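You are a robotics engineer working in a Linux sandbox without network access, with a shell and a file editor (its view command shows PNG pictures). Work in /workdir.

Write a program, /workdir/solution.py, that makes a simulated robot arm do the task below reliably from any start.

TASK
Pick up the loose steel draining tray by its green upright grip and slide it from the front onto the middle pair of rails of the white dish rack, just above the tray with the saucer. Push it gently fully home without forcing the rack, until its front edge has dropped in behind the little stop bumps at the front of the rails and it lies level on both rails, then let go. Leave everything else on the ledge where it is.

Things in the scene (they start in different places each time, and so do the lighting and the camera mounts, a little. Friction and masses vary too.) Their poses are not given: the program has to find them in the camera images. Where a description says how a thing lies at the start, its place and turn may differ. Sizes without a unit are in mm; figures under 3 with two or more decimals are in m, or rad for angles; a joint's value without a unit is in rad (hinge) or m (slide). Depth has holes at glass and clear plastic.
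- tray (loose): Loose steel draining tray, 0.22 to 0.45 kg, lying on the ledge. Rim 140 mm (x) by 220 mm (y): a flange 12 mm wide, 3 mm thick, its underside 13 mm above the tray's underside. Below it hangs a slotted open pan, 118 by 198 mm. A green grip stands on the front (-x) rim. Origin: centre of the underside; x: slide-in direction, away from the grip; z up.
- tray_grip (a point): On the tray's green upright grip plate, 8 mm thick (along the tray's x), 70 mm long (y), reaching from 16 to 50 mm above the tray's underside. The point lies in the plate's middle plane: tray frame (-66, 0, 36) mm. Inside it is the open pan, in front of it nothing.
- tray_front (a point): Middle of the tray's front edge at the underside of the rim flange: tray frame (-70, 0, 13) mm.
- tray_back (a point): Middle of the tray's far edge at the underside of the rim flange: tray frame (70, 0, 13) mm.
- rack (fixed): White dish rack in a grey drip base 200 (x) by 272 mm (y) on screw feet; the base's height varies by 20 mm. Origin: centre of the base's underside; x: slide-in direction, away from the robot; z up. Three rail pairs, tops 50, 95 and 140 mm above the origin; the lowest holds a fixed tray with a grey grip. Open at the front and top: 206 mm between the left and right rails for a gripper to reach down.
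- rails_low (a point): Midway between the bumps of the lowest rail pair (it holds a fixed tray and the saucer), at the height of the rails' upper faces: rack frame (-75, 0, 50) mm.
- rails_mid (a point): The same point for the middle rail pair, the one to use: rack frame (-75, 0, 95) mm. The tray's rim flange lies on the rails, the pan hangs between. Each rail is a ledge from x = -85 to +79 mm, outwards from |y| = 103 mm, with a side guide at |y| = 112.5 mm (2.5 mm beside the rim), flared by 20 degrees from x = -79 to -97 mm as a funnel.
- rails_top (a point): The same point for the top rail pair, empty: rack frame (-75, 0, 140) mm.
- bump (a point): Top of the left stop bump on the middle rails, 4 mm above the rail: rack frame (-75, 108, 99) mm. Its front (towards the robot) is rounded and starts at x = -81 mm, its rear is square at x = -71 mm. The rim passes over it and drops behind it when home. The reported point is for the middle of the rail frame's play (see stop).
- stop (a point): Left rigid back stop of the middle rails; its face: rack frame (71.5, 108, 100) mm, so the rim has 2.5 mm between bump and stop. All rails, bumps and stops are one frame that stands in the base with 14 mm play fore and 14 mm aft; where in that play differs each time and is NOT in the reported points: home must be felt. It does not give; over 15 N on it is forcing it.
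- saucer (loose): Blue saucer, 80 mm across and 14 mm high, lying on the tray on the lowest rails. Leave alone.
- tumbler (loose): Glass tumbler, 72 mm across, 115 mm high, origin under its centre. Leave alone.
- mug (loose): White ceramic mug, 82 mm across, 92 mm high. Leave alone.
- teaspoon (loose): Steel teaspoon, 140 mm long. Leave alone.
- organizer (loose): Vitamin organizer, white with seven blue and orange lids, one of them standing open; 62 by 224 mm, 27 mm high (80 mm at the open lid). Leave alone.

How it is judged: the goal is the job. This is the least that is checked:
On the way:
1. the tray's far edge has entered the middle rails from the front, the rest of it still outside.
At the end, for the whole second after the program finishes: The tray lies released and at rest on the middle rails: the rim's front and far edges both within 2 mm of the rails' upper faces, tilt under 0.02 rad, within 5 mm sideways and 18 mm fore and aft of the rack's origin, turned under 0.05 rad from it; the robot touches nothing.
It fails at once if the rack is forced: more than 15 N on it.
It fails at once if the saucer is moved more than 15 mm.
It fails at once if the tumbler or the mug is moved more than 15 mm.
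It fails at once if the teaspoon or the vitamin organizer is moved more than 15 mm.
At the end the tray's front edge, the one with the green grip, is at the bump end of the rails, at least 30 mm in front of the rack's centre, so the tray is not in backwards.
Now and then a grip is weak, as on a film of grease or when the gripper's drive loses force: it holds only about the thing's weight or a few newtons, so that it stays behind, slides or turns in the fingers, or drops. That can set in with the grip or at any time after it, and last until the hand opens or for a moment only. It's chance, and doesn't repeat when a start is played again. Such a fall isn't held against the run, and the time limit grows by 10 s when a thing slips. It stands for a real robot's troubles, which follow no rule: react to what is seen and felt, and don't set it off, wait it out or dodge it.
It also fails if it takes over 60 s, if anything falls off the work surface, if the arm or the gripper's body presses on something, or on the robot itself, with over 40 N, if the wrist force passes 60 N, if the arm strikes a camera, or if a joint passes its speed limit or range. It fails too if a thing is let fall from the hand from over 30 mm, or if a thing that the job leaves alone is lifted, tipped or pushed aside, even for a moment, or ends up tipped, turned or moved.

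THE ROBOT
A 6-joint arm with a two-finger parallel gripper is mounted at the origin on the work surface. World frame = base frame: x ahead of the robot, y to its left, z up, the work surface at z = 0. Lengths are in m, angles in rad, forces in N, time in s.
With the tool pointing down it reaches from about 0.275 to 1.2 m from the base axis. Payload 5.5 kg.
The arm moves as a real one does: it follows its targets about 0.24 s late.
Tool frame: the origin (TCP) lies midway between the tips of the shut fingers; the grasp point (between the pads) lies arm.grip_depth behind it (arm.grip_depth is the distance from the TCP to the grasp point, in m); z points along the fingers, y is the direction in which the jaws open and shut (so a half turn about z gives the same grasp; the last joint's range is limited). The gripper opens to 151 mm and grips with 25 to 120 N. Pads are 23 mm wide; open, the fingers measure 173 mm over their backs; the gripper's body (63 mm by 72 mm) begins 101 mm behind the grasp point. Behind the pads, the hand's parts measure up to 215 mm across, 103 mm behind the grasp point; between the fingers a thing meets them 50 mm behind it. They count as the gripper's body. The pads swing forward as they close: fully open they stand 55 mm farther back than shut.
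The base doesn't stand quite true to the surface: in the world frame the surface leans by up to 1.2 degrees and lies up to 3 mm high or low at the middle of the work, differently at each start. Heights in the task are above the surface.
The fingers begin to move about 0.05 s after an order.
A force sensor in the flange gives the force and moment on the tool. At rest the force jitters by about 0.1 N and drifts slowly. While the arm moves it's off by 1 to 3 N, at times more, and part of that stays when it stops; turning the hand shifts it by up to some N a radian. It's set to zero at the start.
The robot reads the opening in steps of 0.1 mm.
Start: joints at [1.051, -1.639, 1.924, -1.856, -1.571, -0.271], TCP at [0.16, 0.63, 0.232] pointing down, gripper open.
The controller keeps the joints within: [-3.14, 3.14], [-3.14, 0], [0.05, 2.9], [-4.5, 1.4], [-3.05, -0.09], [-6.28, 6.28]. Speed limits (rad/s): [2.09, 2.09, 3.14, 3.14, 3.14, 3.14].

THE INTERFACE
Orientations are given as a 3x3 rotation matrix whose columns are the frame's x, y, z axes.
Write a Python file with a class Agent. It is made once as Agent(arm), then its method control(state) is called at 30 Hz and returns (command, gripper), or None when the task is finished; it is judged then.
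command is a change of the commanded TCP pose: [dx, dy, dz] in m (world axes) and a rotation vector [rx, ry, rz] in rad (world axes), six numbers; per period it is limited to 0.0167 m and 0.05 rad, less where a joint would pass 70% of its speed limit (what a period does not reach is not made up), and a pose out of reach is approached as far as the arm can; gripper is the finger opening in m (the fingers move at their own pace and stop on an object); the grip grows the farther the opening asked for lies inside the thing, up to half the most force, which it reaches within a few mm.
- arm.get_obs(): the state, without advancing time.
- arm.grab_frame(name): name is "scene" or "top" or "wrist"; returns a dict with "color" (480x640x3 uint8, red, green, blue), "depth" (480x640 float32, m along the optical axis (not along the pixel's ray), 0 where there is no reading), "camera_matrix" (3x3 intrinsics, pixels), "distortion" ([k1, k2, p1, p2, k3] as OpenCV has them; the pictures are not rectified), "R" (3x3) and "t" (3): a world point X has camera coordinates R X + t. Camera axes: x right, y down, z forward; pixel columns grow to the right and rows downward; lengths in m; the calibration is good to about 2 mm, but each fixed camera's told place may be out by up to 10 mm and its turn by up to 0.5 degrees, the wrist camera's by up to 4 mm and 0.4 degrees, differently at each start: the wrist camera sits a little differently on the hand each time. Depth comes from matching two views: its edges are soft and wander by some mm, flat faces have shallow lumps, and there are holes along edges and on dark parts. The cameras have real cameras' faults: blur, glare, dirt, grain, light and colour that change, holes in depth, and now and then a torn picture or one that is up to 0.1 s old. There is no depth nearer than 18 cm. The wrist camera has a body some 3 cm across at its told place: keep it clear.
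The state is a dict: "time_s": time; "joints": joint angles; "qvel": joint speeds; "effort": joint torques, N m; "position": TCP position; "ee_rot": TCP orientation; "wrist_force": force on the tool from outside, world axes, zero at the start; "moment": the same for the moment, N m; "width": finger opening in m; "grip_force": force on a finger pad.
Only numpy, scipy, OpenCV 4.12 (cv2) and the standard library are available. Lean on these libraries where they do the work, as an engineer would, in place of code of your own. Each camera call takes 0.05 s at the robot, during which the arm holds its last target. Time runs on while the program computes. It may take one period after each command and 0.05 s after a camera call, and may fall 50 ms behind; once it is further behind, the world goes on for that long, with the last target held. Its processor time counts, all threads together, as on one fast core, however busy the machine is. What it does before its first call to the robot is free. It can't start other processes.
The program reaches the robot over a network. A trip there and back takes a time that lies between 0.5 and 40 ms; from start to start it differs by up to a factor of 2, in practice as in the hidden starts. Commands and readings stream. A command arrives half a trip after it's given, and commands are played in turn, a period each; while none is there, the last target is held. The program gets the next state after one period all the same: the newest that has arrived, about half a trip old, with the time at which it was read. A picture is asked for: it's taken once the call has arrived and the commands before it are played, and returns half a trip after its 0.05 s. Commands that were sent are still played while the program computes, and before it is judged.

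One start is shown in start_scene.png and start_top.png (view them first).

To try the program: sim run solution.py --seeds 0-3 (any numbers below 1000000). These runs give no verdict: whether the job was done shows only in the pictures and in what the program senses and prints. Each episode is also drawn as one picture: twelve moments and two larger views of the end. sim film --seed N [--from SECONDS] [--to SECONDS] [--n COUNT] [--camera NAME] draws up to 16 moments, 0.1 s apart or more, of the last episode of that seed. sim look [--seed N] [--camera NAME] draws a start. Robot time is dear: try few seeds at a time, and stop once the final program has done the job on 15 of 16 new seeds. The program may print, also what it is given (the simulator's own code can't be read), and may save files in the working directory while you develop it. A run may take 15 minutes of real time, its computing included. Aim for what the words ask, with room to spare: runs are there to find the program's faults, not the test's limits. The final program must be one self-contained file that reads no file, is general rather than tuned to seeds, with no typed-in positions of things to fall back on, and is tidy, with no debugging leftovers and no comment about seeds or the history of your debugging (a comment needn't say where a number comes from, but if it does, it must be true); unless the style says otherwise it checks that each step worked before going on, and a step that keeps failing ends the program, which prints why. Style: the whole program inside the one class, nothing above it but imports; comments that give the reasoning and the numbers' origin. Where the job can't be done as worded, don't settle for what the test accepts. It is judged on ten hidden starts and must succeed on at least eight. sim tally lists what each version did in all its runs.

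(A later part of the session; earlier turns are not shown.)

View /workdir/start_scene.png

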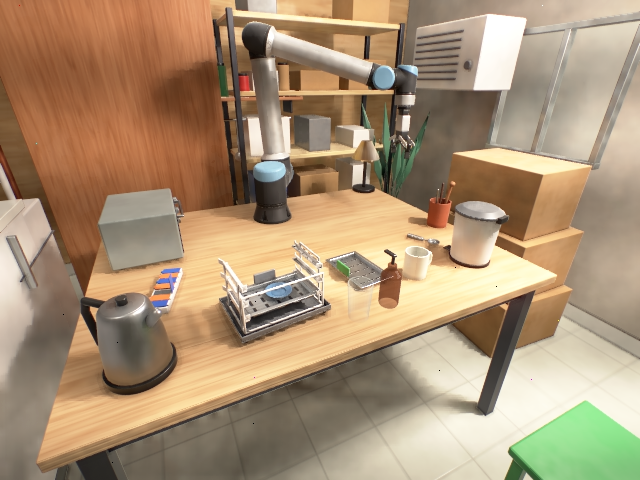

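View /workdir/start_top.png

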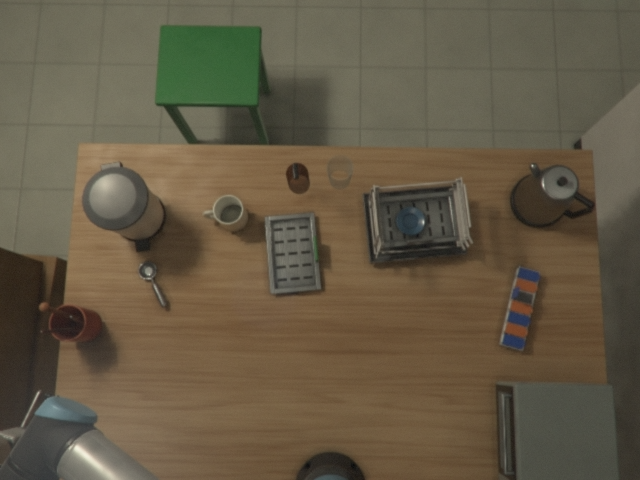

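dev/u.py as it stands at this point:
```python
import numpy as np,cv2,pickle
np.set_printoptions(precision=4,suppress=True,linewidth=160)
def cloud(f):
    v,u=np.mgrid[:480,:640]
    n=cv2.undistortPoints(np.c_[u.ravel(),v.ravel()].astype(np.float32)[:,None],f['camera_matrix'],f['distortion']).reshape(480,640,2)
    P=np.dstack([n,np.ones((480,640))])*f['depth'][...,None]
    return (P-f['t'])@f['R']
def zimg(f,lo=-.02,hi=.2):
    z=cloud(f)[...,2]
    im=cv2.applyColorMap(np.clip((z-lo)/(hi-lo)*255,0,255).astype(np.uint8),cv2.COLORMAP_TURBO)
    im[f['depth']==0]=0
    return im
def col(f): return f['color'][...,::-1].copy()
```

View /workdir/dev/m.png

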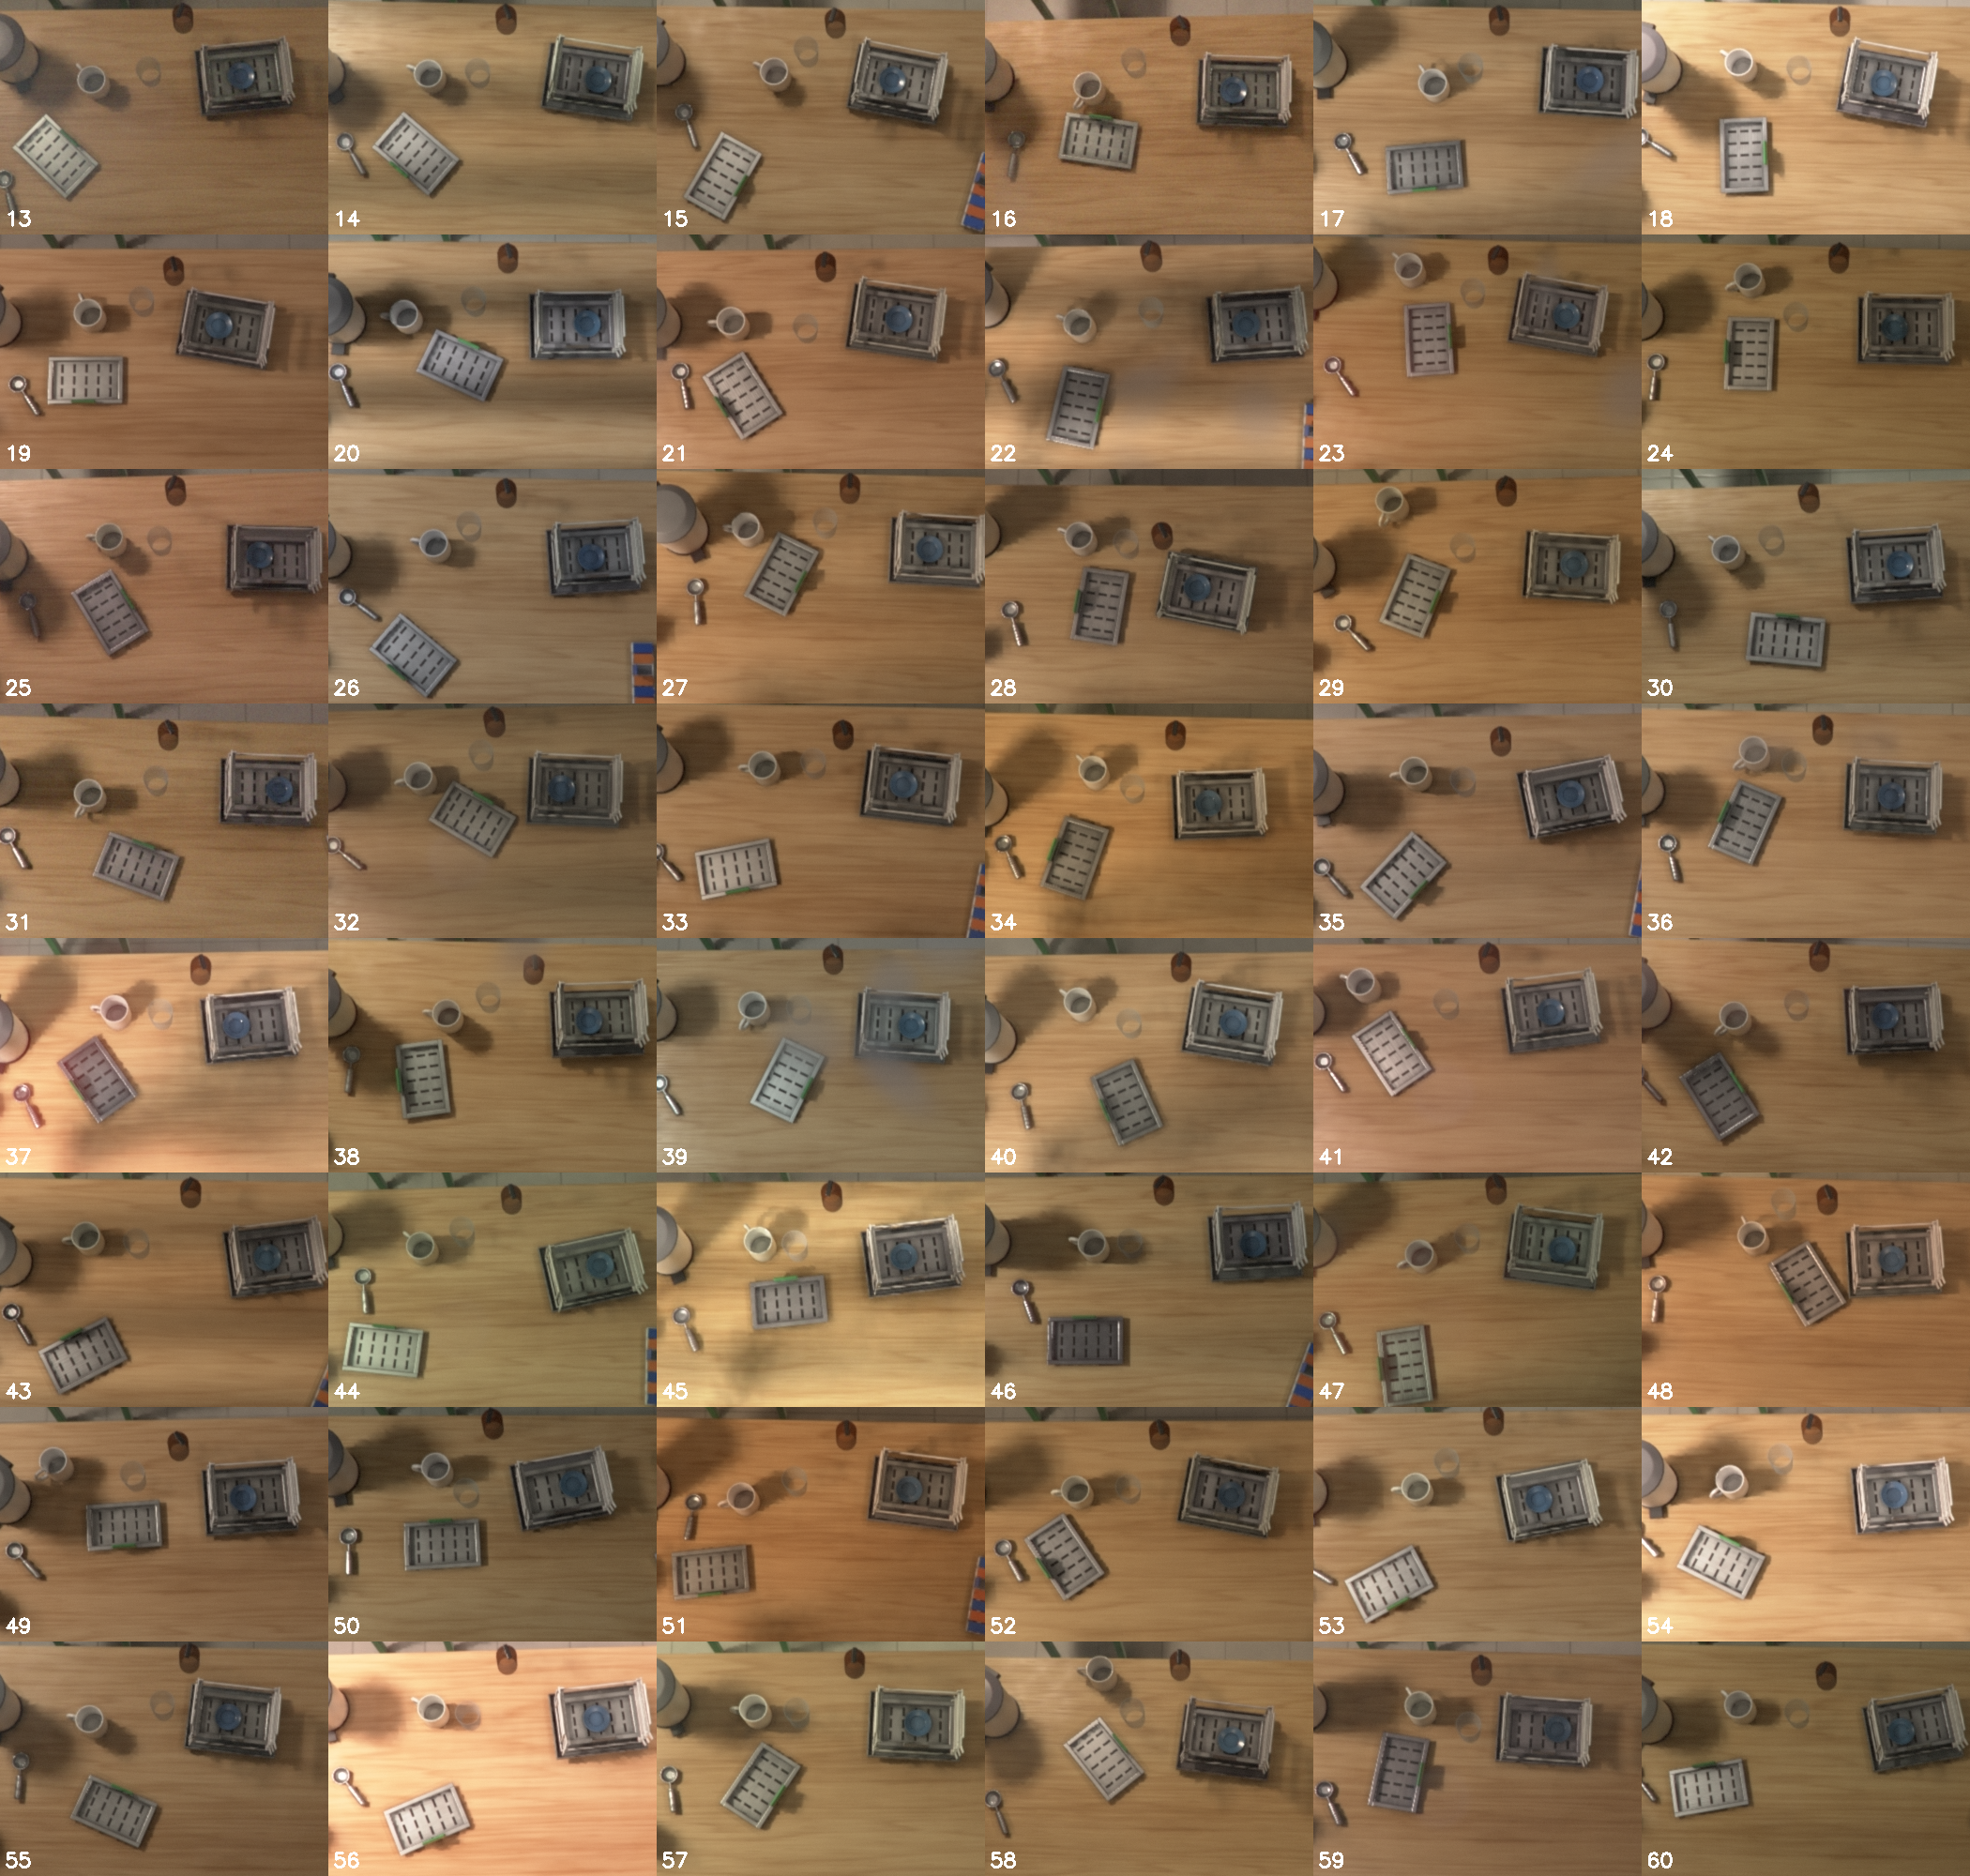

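```bash
cd /workdir; cat > solution.py <<'E'
import itertools

import cv2
import numpy as np
from scipy import ndimage
from scipy.spatial import cKDTree
from scipy.spatial.transform import Rotation


class Agent:
    """Slides the loose draining tray onto the middle rails of the dish rack."""

    class Setback(Exception):
        """A step did not work; the message says how."""

    DT = 1 / 30
    TOOL_TO_HAND = np.array([[0., 1, 0], [1, 0, 0], [0, 0, -1]])
    WIDE, NARROW = 0.15, 0.022
    GRASP = (-0.066, 0, 0.022)
    HOME_Z = 0.082
    ENTRY_X = -0.185
    RIDE = 0.0085
    NOSE_DOWN = 0.03
    CELL = 0.005

    def __init__(self, arm):
        self.arm = arm
        tray = self._mirrored([(-59, 59, 0, 99, 0, 3), (-70, -58, 0, 110, 13, 16), (58, 70, 0, 110, 13, 16),
                               (-70, 70, 98, 110, 13, 16), (-59, -56.5, 0, 99, 0, 15), (56.5, 59, 0, 99, 0, 15),
                               (-59, 59, 96.5, 99, 0, 15), (-70, -62, 0, 35, 16, 50)])
        rail = self._mirrored([(-85, 79, 103, 115, -3, 0), (-79, 79, 112.5, 115, 0, 12),
                               (71.5, 75, 103, 115, 0, 12), (-80, -71, 103, 112.5, 0, 4)])
        up = np.array([0, 0, 0, 0, 1, 1])
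        self.tray_model = self._surface(tray)
        self.rack_model = self._surface(np.vstack([tray + 0.037 * up] + [rail + z * up for z in (0.05, 0.095, 0.14)]))
        self.rays = {}
        self.opening = self.WIDE
        self.held = None
        self.wrenches = []
        self.job = self._run()

    def control(self, state):
        self.state = state
        self.wrenches = self.wrenches[-29:] + [np.r_[state["wrist_force"], state["moment"]]]
        return next(self.job, None)

    # ---- geometry

    @staticmethod
    def _pose(x=0., y=0., z=0., roll=0., pitch=0., yaw=0.):
        pose = np.eye(4)
        pose[:3, :3] = Rotation.from_euler("xyz", [roll, pitch, yaw]).as_matrix()
        pose[:3, 3] = x, y, z
        return pose

    @staticmethod
    def _coords(pose):
        return np.r_[pose[:3, 3], Rotation.from_matrix(pose[:3, :3]).as_euler("xyz")]

    @staticmethod
    def _local(pose, points):
        return (points - pose[:3, 3]) @ pose[:3, :3]

    @staticmethod
    def _mirrored(boxes_mm):
        left = np.array(boxes_mm) / 1000
        return np.vstack([left, left[:, [0, 1, 3, 2, 4, 5]] * [1, 1, -1, -1, 1, 1]])

    @staticmethod
    def _surface(boxes, pitch=0.002):
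        low, high = boxes[:, ::2], boxes[:, 1::2]
        points, normals = [], []
        for (a, b), axis, side in itertools.product(zip(low, high), range(3), (-1, 1)):
            counts = np.ceil((b - a) / pitch).astype(int)
            ticks = [a[i] + (b[i] - a[i]) * (np.arange(n) + 0.5) / n for i, n in enumerate(counts)]
            ticks[axis] = [b[axis] if side > 0 else a[axis]]
            face = np.stack(np.meshgrid(*ticks), -1).reshape(-1, 3)
            normal = side * np.eye(3)[axis]
            probe = (face + 1e-4 * normal)[:, None]
            face = face[~((probe >= low) & (probe <= high)).all(2).any(1)]
            points.append(face)
            normals.append(np.tile(normal, (len(face), 1)))
        return np.vstack(points), np.vstack(normals)

    def _hand(self):
        pose = np.eye(4)
        pose[:3, :3] = self.state["ee_rot"] @ self.TOOL_TO_HAND
        pose[:3, 3] = self.state["position"]
        return pose

    # ---- motion

    def _tick(self, target=None):
        command = np.zeros(6)
        if target is not None:
            turn = Rotation.from_euler("xyz", target[3:]) * Rotation.from_euler("xyz", self.target[3:]).inv()
            command = np.r_[target[:3] - self.target[:3], turn.as_rotvec()]
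            self.target = target
        yield command, self.opening

    def _wait(self, seconds):
        for _ in range(round(seconds / self.DT)):
            yield from self._tick()

    def _move(self, *poses, speed=0.35, stop=lambda: False, settle=True):
        knots = [self.target]
        for pose in poses:
            knot = self._coords(pose)
            nearest = np.unwrap([knots[-1][5], knot[5]])[1]
            if abs(nearest) < 3.7:
                knot[5] = nearest
            knots.append(knot)
        knots = np.array(knots)
        legs = np.diff(knots, axis=0)
        times = np.r_[0, np.cumsum(1e-6 + np.maximum(np.linalg.norm(legs[:, :3], axis=1) / speed,
                                                     np.linalg.norm(legs[:, 3:], axis=1) / 1.3))]
        clock = np.arange(-3, times[-1] / self.DT + 5) * self.DT
        path = np.stack([np.interp(clock, times, column) for column in knots.T], 1)
        for target in ndimage.uniform_filter1d(path, 9, axis=0, mode="nearest"):
            yield from self._tick(target)
            if stop():
                return True
        if settle:
            return (yield from self._settle(stop))
        return False

    def _settle(self, stop=lambda: False):
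        recent = []
        for count in range(45):
            yield from self._tick()
            if stop():
                return True
            recent.append(self._hand())
            step = self._coords(np.linalg.inv(recent[max(0, count - 3)]) @ recent[-1])
            if count >= 8 and np.linalg.norm(step[:3]) < 0.0004 and np.linalg.norm(step[3:]) < 0.002:
                break
        return False

    def _wrench(self, count):
        return np.mean(self.wrenches[-count:], axis=0)

    # ---- seeing

    def _look(self, camera, count=3):
        frames = [self.arm.grab_frame(camera) for _ in range(count)]
        view = dict(frames[-1])
        if camera not in self.rays:
            pixels = np.mgrid[:480, :640][::-1].reshape(2, -1).T.astype(np.float32)
            plane = cv2.undistortPoints(pixels[:, None], view["camera_matrix"], view["distortion"])
            self.rays[camera] = np.dstack([plane.reshape(480, 640, 2), np.ones((480, 640), np.float32)])
        depths = np.sort(np.dstack([frame["depth"] for frame in frames]), axis=2)
        holes = np.minimum((depths == 0).sum(2, keepdims=True), count - 1)
        middle = np.dstack([(holes + count - 1) // 2, (holes + count) // 2])
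        depth = np.take_along_axis(depths, middle, 2).mean(2)
        view["depth"] = depth
        view["color"] = sum(frame["color"].astype(np.float32) for frame in frames) / count
        view["points"] = (self.rays[camera][depth > 0] * depth[depth > 0, None] - view["t"]) @ view["R"]
        view["eye"] = -view["R"].T @ view["t"]
        return view

    @staticmethod
    def _ledge(view):
        points = view["points"][::11]
        points = points[abs(points[:, 2]) < 0.05]
        basis = np.c_[points[:, :2], np.ones(len(points))]
        plane = np.array([0, 0, np.median(points[:, 2])])
        for band in (0.02, 0.01, 0.006, 0.004):
            near = abs(basis @ plane - points[:, 2]) < band
            plane = np.linalg.lstsq(basis[near], points[near, 2], rcond=None)[0]
        return plane

    @staticmethod
    def _height(plane, points):
        return points[..., 2] - points[..., :2] @ plane[:2] - plane[2]

    def _grid(self, centre, reach):
        return np.stack(np.meshgrid(*[c + np.arange(-r, r, self.CELL) for c, r in zip(centre, reach)],
                                    indexing="ij"), -1)

    def _raster(self, grid, points, values):
        cells = np.round((points[:, :2] - grid[0, 0]) / self.CELL).astype(int)
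        inside = ((cells >= 0) & (cells < grid.shape[:2])).all(1)
        index = np.ravel_multi_index(cells[inside].T, grid.shape[:2])
        size = grid[..., 0].size
        mean = np.bincount(index, values[inside], size) / np.maximum(np.bincount(index, minlength=size), 1)
        return mean.reshape(grid.shape[:2])

    @staticmethod
    def _drape(grid, view, image, plane, height):
        world = np.dstack([grid, grid @ plane[:2] + plane[2] + height])
        pixel = (world @ view["R"].T + view["t"]) @ view["camera_matrix"].T
        return cv2.remap(image.astype(np.float32), (pixel[..., :2] / pixel[..., 2:]).astype(np.float32), None,
                         cv2.INTER_LINEAR)

    def _match(self, grid, pattern, yaws):
        u, v = np.mgrid[-36:37, -36:37] * self.CELL * 1000
        best = (-np.inf,)
        for yaw in yaws:
            x, y = u * np.cos(yaw) + v * np.sin(yaw), abs(v * np.cos(yaw) - u * np.sin(yaw))
            score = 0
            for layer, patches in pattern:
                kernel = np.zeros(u.shape, np.float32)
                for weight, *boxes in patches:
                    mask = np.any([(x >= x0) & (x <= x1) & (y >= y0) & (y <= y1) for x0, x1, y0, y1 in boxes], 0)
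                    kernel[mask] += weight / mask.sum()
                score = score + cv2.filter2D(layer.astype(np.float32), -1, kernel, borderType=cv2.BORDER_CONSTANT)
            cell = np.unravel_index(score.argmax(), score.shape)
            best = max(best, (score[cell], *grid[cell], yaw))
        return best

    def _fit(self, model, view, pose, gates=(0.012, 0.008, 0.005, 0.003), count=5000):
        points, normals = model
        sight = self._local(pose, view["eye"]) - points
        facing = (sight * normals).sum(1) > -0.1 * np.linalg.norm(sight, axis=1)
        points, normals = points[facing], normals[facing]
        tree = cKDTree(points, balanced_tree=False)
        local = self._local(pose, view["points"])
        cloud = view["points"][((local > points.min(0) - gates[0]) & (local < points.max(0) + gates[0])).all(1)]
        order = np.random.default_rng(0).permutation(len(cloud))
        for gate in gates:
            sample = cloud[order[:count * (3 if gate == gates[-1] else 1)]]
            for _ in range(6):
                local = self._local(pose, sample)
                distance, index = tree.query(local, distance_upper_bound=gate)
                local, index = local[distance < gate], index[distance < gate]
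                if len(index) < 100:
                    return pose, 0.
                error = ((local - points[index]) * normals[index]).sum(1)
                jacobian = np.c_[normals[index], np.cross(local, normals[index])]
                weighted = jacobian.T / (1 + (2 * error / gate) ** 2)
                step = np.linalg.solve(weighted @ jacobian + np.diag([1, 1, 1, .01, .01, .01]), weighted @ error)
                pose = pose @ self._pose(*step)
                if abs(step[:3]).max() < 1e-4 and abs(step[3:]).max() < 5e-4:
                    break
        rim = points[(normals[:, 2] > 0) & (points[:, 2] > points[:, 2].min() + 0.01)]
        seen = (rim @ pose[:3, :3].T + pose[:3, 3]) @ view["R"].T + view["t"]
        pixel = cv2.projectPoints(seen, np.zeros(3), np.zeros(3), view["camera_matrix"], view["distortion"])[0][:, 0]
        depth = ndimage.map_coordinates(view["depth"], pixel.T[::-1], order=0)
        agree = (abs(depth - seen[:, 2]) < 0.004).sum()
        return pose, agree / max((depth > seen[:, 2] - 0.02).sum(), 0.3 * len(rim))

    def _survey(self):
        view = self._look("top")
        plane = self._ledge(view)
        grid = self._grid((0.55, 0), (0.45, 0.7))
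        height = self._raster(grid, view["points"], self._height(plane, view["points"]))
        red, green, blue = np.log(cv2.GaussianBlur(view["color"], (0, 0), 0.8) + 8).transpose(2, 0, 1)
        warmth = self._drape(grid, view, red - blue, plane, 0.01)
        wood = cv2.resize(ndimage.percentile_filter(warmth[::5, ::5], 65, 15), warmth.shape[::-1])
        grey = np.clip((wood - warmth) / 0.25, 0, 1)
        greenness = self._drape(grid, view, green - np.maximum(red, blue), plane, 0.04)
        greenness = np.clip((greenness - 0.03) / 0.15, 0, 1) * (height > -0.03)
        rack = self._match(grid, [
            ((height > 0.1) & (height < 0.22), [(1, (-80, 80, 103, 122)), (-1, (-50, 50, 0, 85))]),
            ((height > 0.04) & (height < 0.11), [(1, (-70, 70, 0, 95))]),
            (abs(height) > 0.04, [(-1, (-150, -120, 0, 100), (110, 130, 0, 100))])], np.arange(-0.6, 0.61, 0.05))
        tray = self._match(grid, [
            (grey * (abs(height) < 0.035), [(1, (-68, 68, 0, 108)),
                                            (-1, (-92, -77, 0, 130), (77, 92, 0, 130), (-92, 92, 117, 132))]),
            (greenness, [(1, (-72, -60, 0, 35))])], np.arange(-np.pi, np.pi, np.pi / 24))
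        holes = self._drape(grid, view, cv2.erode((view["depth"] == 0).astype(np.uint8), np.ones((3, 3))), plane, 0.)
        busy = (height > 0.03) | (holes > 0.5) | ndimage.binary_opening(grey > 0.8, np.ones((2, 2)))
        self.map = grid, busy & (height < 0.3)
        return rack, tray

    def _measure_rack(self, x, y, yaw):
        yield from self._move(self._pose(x, y, yaw=yaw) @ self._pose(-0.06, -0.025, 0.23))
        view = self._look("wrist")
        rack, quality = self._find_rack(view, x, y, yaw)
        if quality < 0.6:
            raise self.Setback("the rack was not recognised from close up")
        return rack

    def _find_rack(self, view, x, y, yaw):
        self.plane = self._ledge(view)
        grid = self._grid((x, y), (0.22, 0.22))
        height = self._raster(grid, view["points"], self._height(self.plane, view["points"]))
        deck = (height > 0.045) & (height < 0.11)
        _, x, y, yaw = self._match(grid, [
            ((height > 0.11) & (height < 0.22), [(1, (-85, 79, 103, 118))]),
            (deck, [(1, (-70, 70, 0, 100)), (-0.5, (-90, -74, 0, 100))])], yaw + np.arange(-0.15, 0.16, 0.03))
        floor = np.percentile(height[deck & (np.linalg.norm(grid - (x, y), axis=2) < 0.08)], 25)
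        z = self.plane @ (x, y, 1) + floor - 0.04
        return self._fit(self.rack_model, view, self._pose(x, y, z, yaw=yaw))

    def _find_tray(self, view, x, y):
        plane = self._ledge(view)
        grid = self._grid((x, y), (0.25, 0.25))
        height = self._raster(grid, view["points"], self._height(plane, view["points"]))
        rim = (-70, -58, 0, 110), (58, 70, 0, 110), (-70, 70, 98, 110)
        _, x, y, yaw = self._match(grid, [
            ((height > 0.009) & (height < 0.06), [(1, *rim), (-1, (-50, 50, 0, 90))]),
            ((height > 0.025) & (height < 0.06), [(0.3, (-71, -61, 0, 35))])], np.arange(-np.pi, np.pi, np.pi / 36))
        lean = self._pose(x, y, plane @ (x, y, 1), plane[1], -plane[0])
        return self._fit(self.tray_model, view, lean @ self._pose(yaw=yaw), gates=(0.008, 0.005, 0.003))

    def _measure_tray(self, x, y, yaw):
        yield from self._move(self._pose(x, y, yaw=yaw) @ self._pose(-0.03, 0, 0.2))
        tray, quality = self._find_tray(self._look("wrist"), x, y)
        if quality < 0.6:
            raise self.Setback("the tray was not recognised from close up")
        return tray

    def _measure_hold(self):
        view = self._look("wrist")
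        tray, quality = self._fit(self.tray_model, view, self._hand() @ self.held, gates=(0.008, 0.005, 0.003))
        if quality < 0.6:
            raise self.Setback("the tray is not in the hand")
        self.held = np.linalg.inv(self._hand()) @ tray

    # ---- steps

    def _holding(self, tray):
        return tray @ np.linalg.inv(self.held)

    def _pick(self, tray):
        grasp = tray @ self._pose(*self.GRASP)
        self.opening = self.NARROW
        yield from self._move(grasp @ self._pose(z=0.15), grasp @ self._pose(z=0.045), speed=0.2)
        rest = self._wrench(4)
        if (yield from self._move(grasp, speed=0.06, stop=lambda: (self._wrench(2) - rest)[2] > 8)):
            raise self.Setback("the fingers met something")
        self.opening = 0.
        yield from self._wait(0.6)
        self.held = np.linalg.inv(grasp) @ tray
        yield from self._move(self._pose(z=0.028) @ grasp, speed=0.08)
        self._measure_hold()

    def _route(self, entry):
        grid, busy = self.map
        start, end = self._coords(self._hand() @ self.held), self._coords(entry)
        start[5] = np.unwrap([self.target[5], start[5]])[1]
        cells = np.dstack([grid, np.zeros(grid.shape[:2])])
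        own = (abs(self._local(self.first_place, cells)[..., :2]) < (0.085, 0.125)).all(2)
        rack = (abs(self._local(self.rack, cells)[..., :2]) < (0.105, 0.136)).all(2)
        room = ndimage.distance_transform_edt(~(busy & ~own | rack)) * self.CELL
        outline = np.array([x + 1j * y for x in np.linspace(-0.07, 0.07, 7) for y in np.linspace(-0.11, 0.11, 9)])
        best = (np.inf,)
        share = np.linspace(0, 1, 9)[1:, None]
        for back, side, early, late in itertools.product(np.arange(0, 0.31, 0.05), (0, 0.25, 0.5, 0.75),
                                                         (0, 0.25, 0.5), (0, 0.25, 0.5)):
            turn = end[5] - start[5]
            first = start + [-back, side * (end[1] - start[1]), 0, 0, 0, early * turn]
            first[2:5] = self.plane @ (*first[:2], 1) + 0.03, 0, 0
            second = np.r_[first[:5], end[5] - late * turn]
            knots = np.array([start, first, second, end])
            path = np.vstack([a + share * (b - a) for a, b in zip(knots, knots[1:])])
            centre, heading = path[:, 0] + 1j * path[:, 1], np.exp(1j * path[:, 5])
            swept = (centre[:, None] + heading[:, None] * outline - complex(*grid[0, 0])) / self.CELL
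            gap = ndimage.map_coordinates(room, [swept.real, swept.imag], order=1).min(1)
            reach = abs(centre + heading * self.GRASP[0])
            legs = np.diff(knots, axis=0)
            cost = (np.maximum(np.linalg.norm(legs[:, :3], axis=1) / 0.25, abs(legs[:, 5]) / 1.3).sum()
                    + 3 * (np.clip(1 - gap / 0.05, 0, 1) ** 2).sum() + 200 * np.clip(0.31 - reach, 0, 1).sum())
            if cost < best[0]:
                best = cost, path
        return [self._holding(self._pose(*row)) for row in best[1]]

    def _sliding(self, x):
        pivot = self.rack @ self._pose(-0.066, 0, self.HOME_Z + self.RIDE, pitch=self.NOSE_DOWN)
        return pivot @ self._pose(x + 0.066)

    def _run(self):
        self.target = self._coords(self._hand())
        rack, tray = self._survey()
        self.first_place = self._pose(*tray[1:3], yaw=tray[3])
        self.rack = yield from self._measure_rack(*rack[1:])
        tray = yield from self._measure_tray(*tray[1:])
        yield from self._pick(tray)
        yield from self._move(*self._route(self._sliding(self.ENTRY_X - 0.03)), speed=0.25)
        self._measure_hold()
        yield from self._move(self._holding(self._sliding(self.ENTRY_X)), speed=0.08)
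        rest = self._wrench(6)
        push = lambda: self.rack[:3, :3].T @ (self._wrench(2) - rest)[:3]
        if (yield from self._move(self._holding(self._sliding(-0.003)), speed=0.06,
                                  stop=lambda: abs(push()).max() > 5)):
            print("blocked")
            yield from self._tick(self._coords(self._hand() @ self._pose(-0.002)))
            return
        self._measure_hold()
        yield from self._wait(0.2)
        rest = self._wrench(6)
        yield from self._move(self._holding(self._sliding(0.006)), speed=0.002, stop=lambda: push()[0] < -2.5)
        x = self._local(self.rack, (self._hand() @ self.held)[:3, 3])[0]
        print("stop at", x)
        yield from self._move(self._holding(self._sliding(x - 0.0012)), speed=0.02)
        yield from self._move(self._holding(self.rack @ self._pose(x - 0.0012, 0, self.HOME_Z - 0.002)), speed=0.005,
                              stop=lambda: push()[2] > 2.5)
        yield from self._tick(self._coords(self._hand()))
        yield from self._wait(0.4)
        self.opening = self.NARROW
        yield from self._wait(0.5)
        yield from self._move(self._pose(z=0.1) @ self._hand(), speed=0.15)
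        tray, quality = self._fit(self.tray_model, self._look("wrist"), self.rack @ self._pose(z=self.HOME_Z),
                                  gates=(0.005, 0.003))
        print(self._coords(np.linalg.inv(self.rack) @ tray))
E
cat > dev/wrap.txt <<'E'

import pickle, glob, os, time
Base = Agent
class Agent(Base):
    def __init__(s, arm):
        np.set_printoptions(precision=1, suppress=True, linewidth=200)
        s.log=[]; s.nf=0; s.tag=None
        class A:
            grip_depth=arm.grip_depth
            def get_obs(_): return arm.get_obs()
            def grab_frame(_,n):
                f=arm.grab_frame(n)
                if s.tag is None:
                    s.tag='/workdir/dev/r/%05d'%(abs(f['t']).sum()*1e7%1e5); os.makedirs(s.tag,exist_ok=True); print('TAG',s.tag)
                    for o in glob.glob(s.tag+'/*'): os.remove(o)
                    s.fh=open(s.tag+'/log.bin','wb',buffering=0)
                pickle.dump(f,open('%s/%03d_%s.pkl'%(s.tag,s.nf,n),'wb')); s.nf+=1
                return f
        super().__init__(A())
    def control(s,st):
        r=super().control(st)
        K=getattr(s,'rack',None); K=np.eye(4) if K is None else K
        h=np.eye(4) if s.held is None else s.held
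        Ki=np.linalg.inv(K)
        s.fh.write(np.r_[st['time_s'],s._coords(Ki@s._hand()@h)*1e3,(Ki@s._pose(*s.target)@h)[:3,3]*1e3,Ki[:3,:3]@st['wrist_force'],Ki[:3,:3]@st['moment'],st['width']*1e3,st['grip_force']].tobytes())
        if r is not None: r=s.inject(r)
        return r
    def inject(s,r): return r
    def _match(s,*a,**k):
        r=super()._match(*a,**k); print(' match',' '.join('%.3f'%v for v in r)); return r
    def _fit(s,m,v,p,**k):
        r=super()._fit(m,v,p,**k)
        if k.get('count',5000)>=2000:
            K=getattr(s,'rack',None); K=np.eye(4) if K is None else K
            print(' %.1f f%d fit %s q=%.2f'%(s.state['time_s'],s.nf,'rack' if m is s.rack_model else 'tray',r[1]),'inrack',s._coords(np.linalg.inv(K)@r[0])*1e3,'inhand',s._coords(np.linalg.inv(s._hand())@r[0])*1e3)
        return r
E
cat > dev/go.sh <<'E'
cd /workdir; cat solution.py dev/wrap.txt $2 > dev/dbg.py; sim run dev/dbg.py --seeds $1
E
cat > dev/lg.py <<'E'
import numpy as np,sys
L=np.fromfile(f'/workdir/dev/r/{sys.argv[1]}/log.bin').reshape(-1,18)
a,b,k=float(sys.argv[2]),float(sys.argv[3]),int(sys.argv[4])
for r in L[(L[:,0]>=a)&(L[:,0]<=b)][::k]:
    print('%5.2f p %7.2f %6.2f %6.2f r %4.0f %4.0f %4.0f c %7.2f %6.2f %6.2f F %5.1f %5.1f %5.1f M %5.2f %5.2f %5.2f w %.1f g %.0f'%tuple(r))
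E
cat > dev/off.py <<'E'
import sys,time;sys.path.insert(0,'/workdir')
from u import *
from solution import Agent
class A:
    def grab_frame(s,n): s.i+=1; return s.F[s.i%len(s.F)]
a=A();a.i=0
for i in(0,1):
    g=Agent(a);D=pickle.load(open(f'v{i}.pkl','rb'));print(D['coarse'])
    a.F=[D['top']];t=time.process_time();r,tr=g._survey();print(np.array(r),np.array(tr),time.process_time()-t)
    for k in['r0','r0b','r1','r1b','t0','t0b','t1','t1b']:
        a.F=[D[k]];t=time.process_time();v=g._look('wrist');t1=time.process_time()
        p,q=g._find_rack(v,*r[1:]) if k[0]=='r' else g._find_tray(v,*tr[1:3])
        print(k,g._coords(p)*1e3,q,t1-t,time.process_time()-t1)
E
cd dev; OMP_NUM_THREADS=1 python3 off.py
```

```text
((0.7019751071929932, -0.20501501858234406), np.float64(-0.1428714019478079), (0.5818242430686951, 0.22118663787841797), np.float64(0.007466073807942218))
[ 1.6935  0.7    -0.2    -0.15  ] [ 1.4968  0.58    0.22   -0.    ] 0.8217327300000001
r0 [ 680.7269 -201.868    21.7025   16.5792   -4.4333 -165.7526] 0.8485423086039345 0.11280905599999991 0.19266288100000017
r0b [ 680.8499 -202.139    21.7103   16.0037   -4.8257 -163.3636] 0.8315864697474988 0.0649788 0.16934158900000007
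r1 [ 680.0189 -202.4458   21.5042   13.7932   -2.1719 -163.93  ] 0.890818858560794 0.061208987000000104 0.21430057300000005
r1b [ 679.7701 -202.4169   21.5679   13.4635   -2.3051 -161.8524] 0.8905086848635235 0.05996852600000002 0.18489609000000007
t0 [569.7983 214.3024   0.3185  17.8245  -3.8492   9.316 ] 0.8688524590163934 0.06213074499999971 0.38321388700000014
t0b [570.0955 214.5327   0.3361  17.9593  -4.9534   1.0611] 0.8805744520030234 0.06621972200000004 0.35788673100000024
t1 [570.8104 215.1269   0.6102  18.515   -5.3676   2.8721] 0.9364341085271318 0.06917600000000013 0.35265106700000004
t1b [570.8295 214.8024   0.5752  18.4581  -6.2211   4.607 ] 0.9257731958762887 0.059011267999999895 0.3277480890000004
((0.6910179853439331, -0.10151080787181854), np.float64(0.20190734166251878), (0.5059835910797119, 0.2358572632074356), np.float64(1.9039535846850923))
[ 1.6529  0.68   -0.095   0.2   ] [1.5062 0.505  0.235  1.9635] 0.8314029740000004
r0 [ 682.8394 -108.4349   12.1744    3.3286   17.0745  183.0055] 0.8272954403497814 0.1161619570000001 0.20136124300000002
r0b [ 682.7907 -108.8693   12.1619    2.2939   16.7427  182.4209] 0.8432110379429288 0.06670775499999948 0.19878896800000057
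r1 [ 682.8494 -109.0127   12.3741    2.2072   17.8297  182.569 ] 0.8643101482326112 0.061386793000000495 0.184210631
r1b [ 683.1549 -109.2404   12.4317    1.9353   17.6469  181.5764] 0.8694656488549618 0.05826815200000013 0.17834802299999986
t0 [ 516.1476  215.7909    3.5331   15.8384   -5.4143 1907.6286] 0.8578176665092111 0.06703716599999954 0.367128342
t0b [ 515.7859  216.0346    3.5478   15.9496   -5.3154 1911.284 ] 0.8660071942446043 0.04799294800000009 0.3173887940000002
t1 [ 515.7055  215.7029    2.8455   16.2897   -5.4881 1908.5537] 0.9235294117647059 0.052174771000000675 0.3239998530000001
t1b [ 515.8172  215.9244    2.8251   16.2702   -5.4557 1911.9724] 0.928135593220339 0.05973904400000052 0.3492766319999996
```

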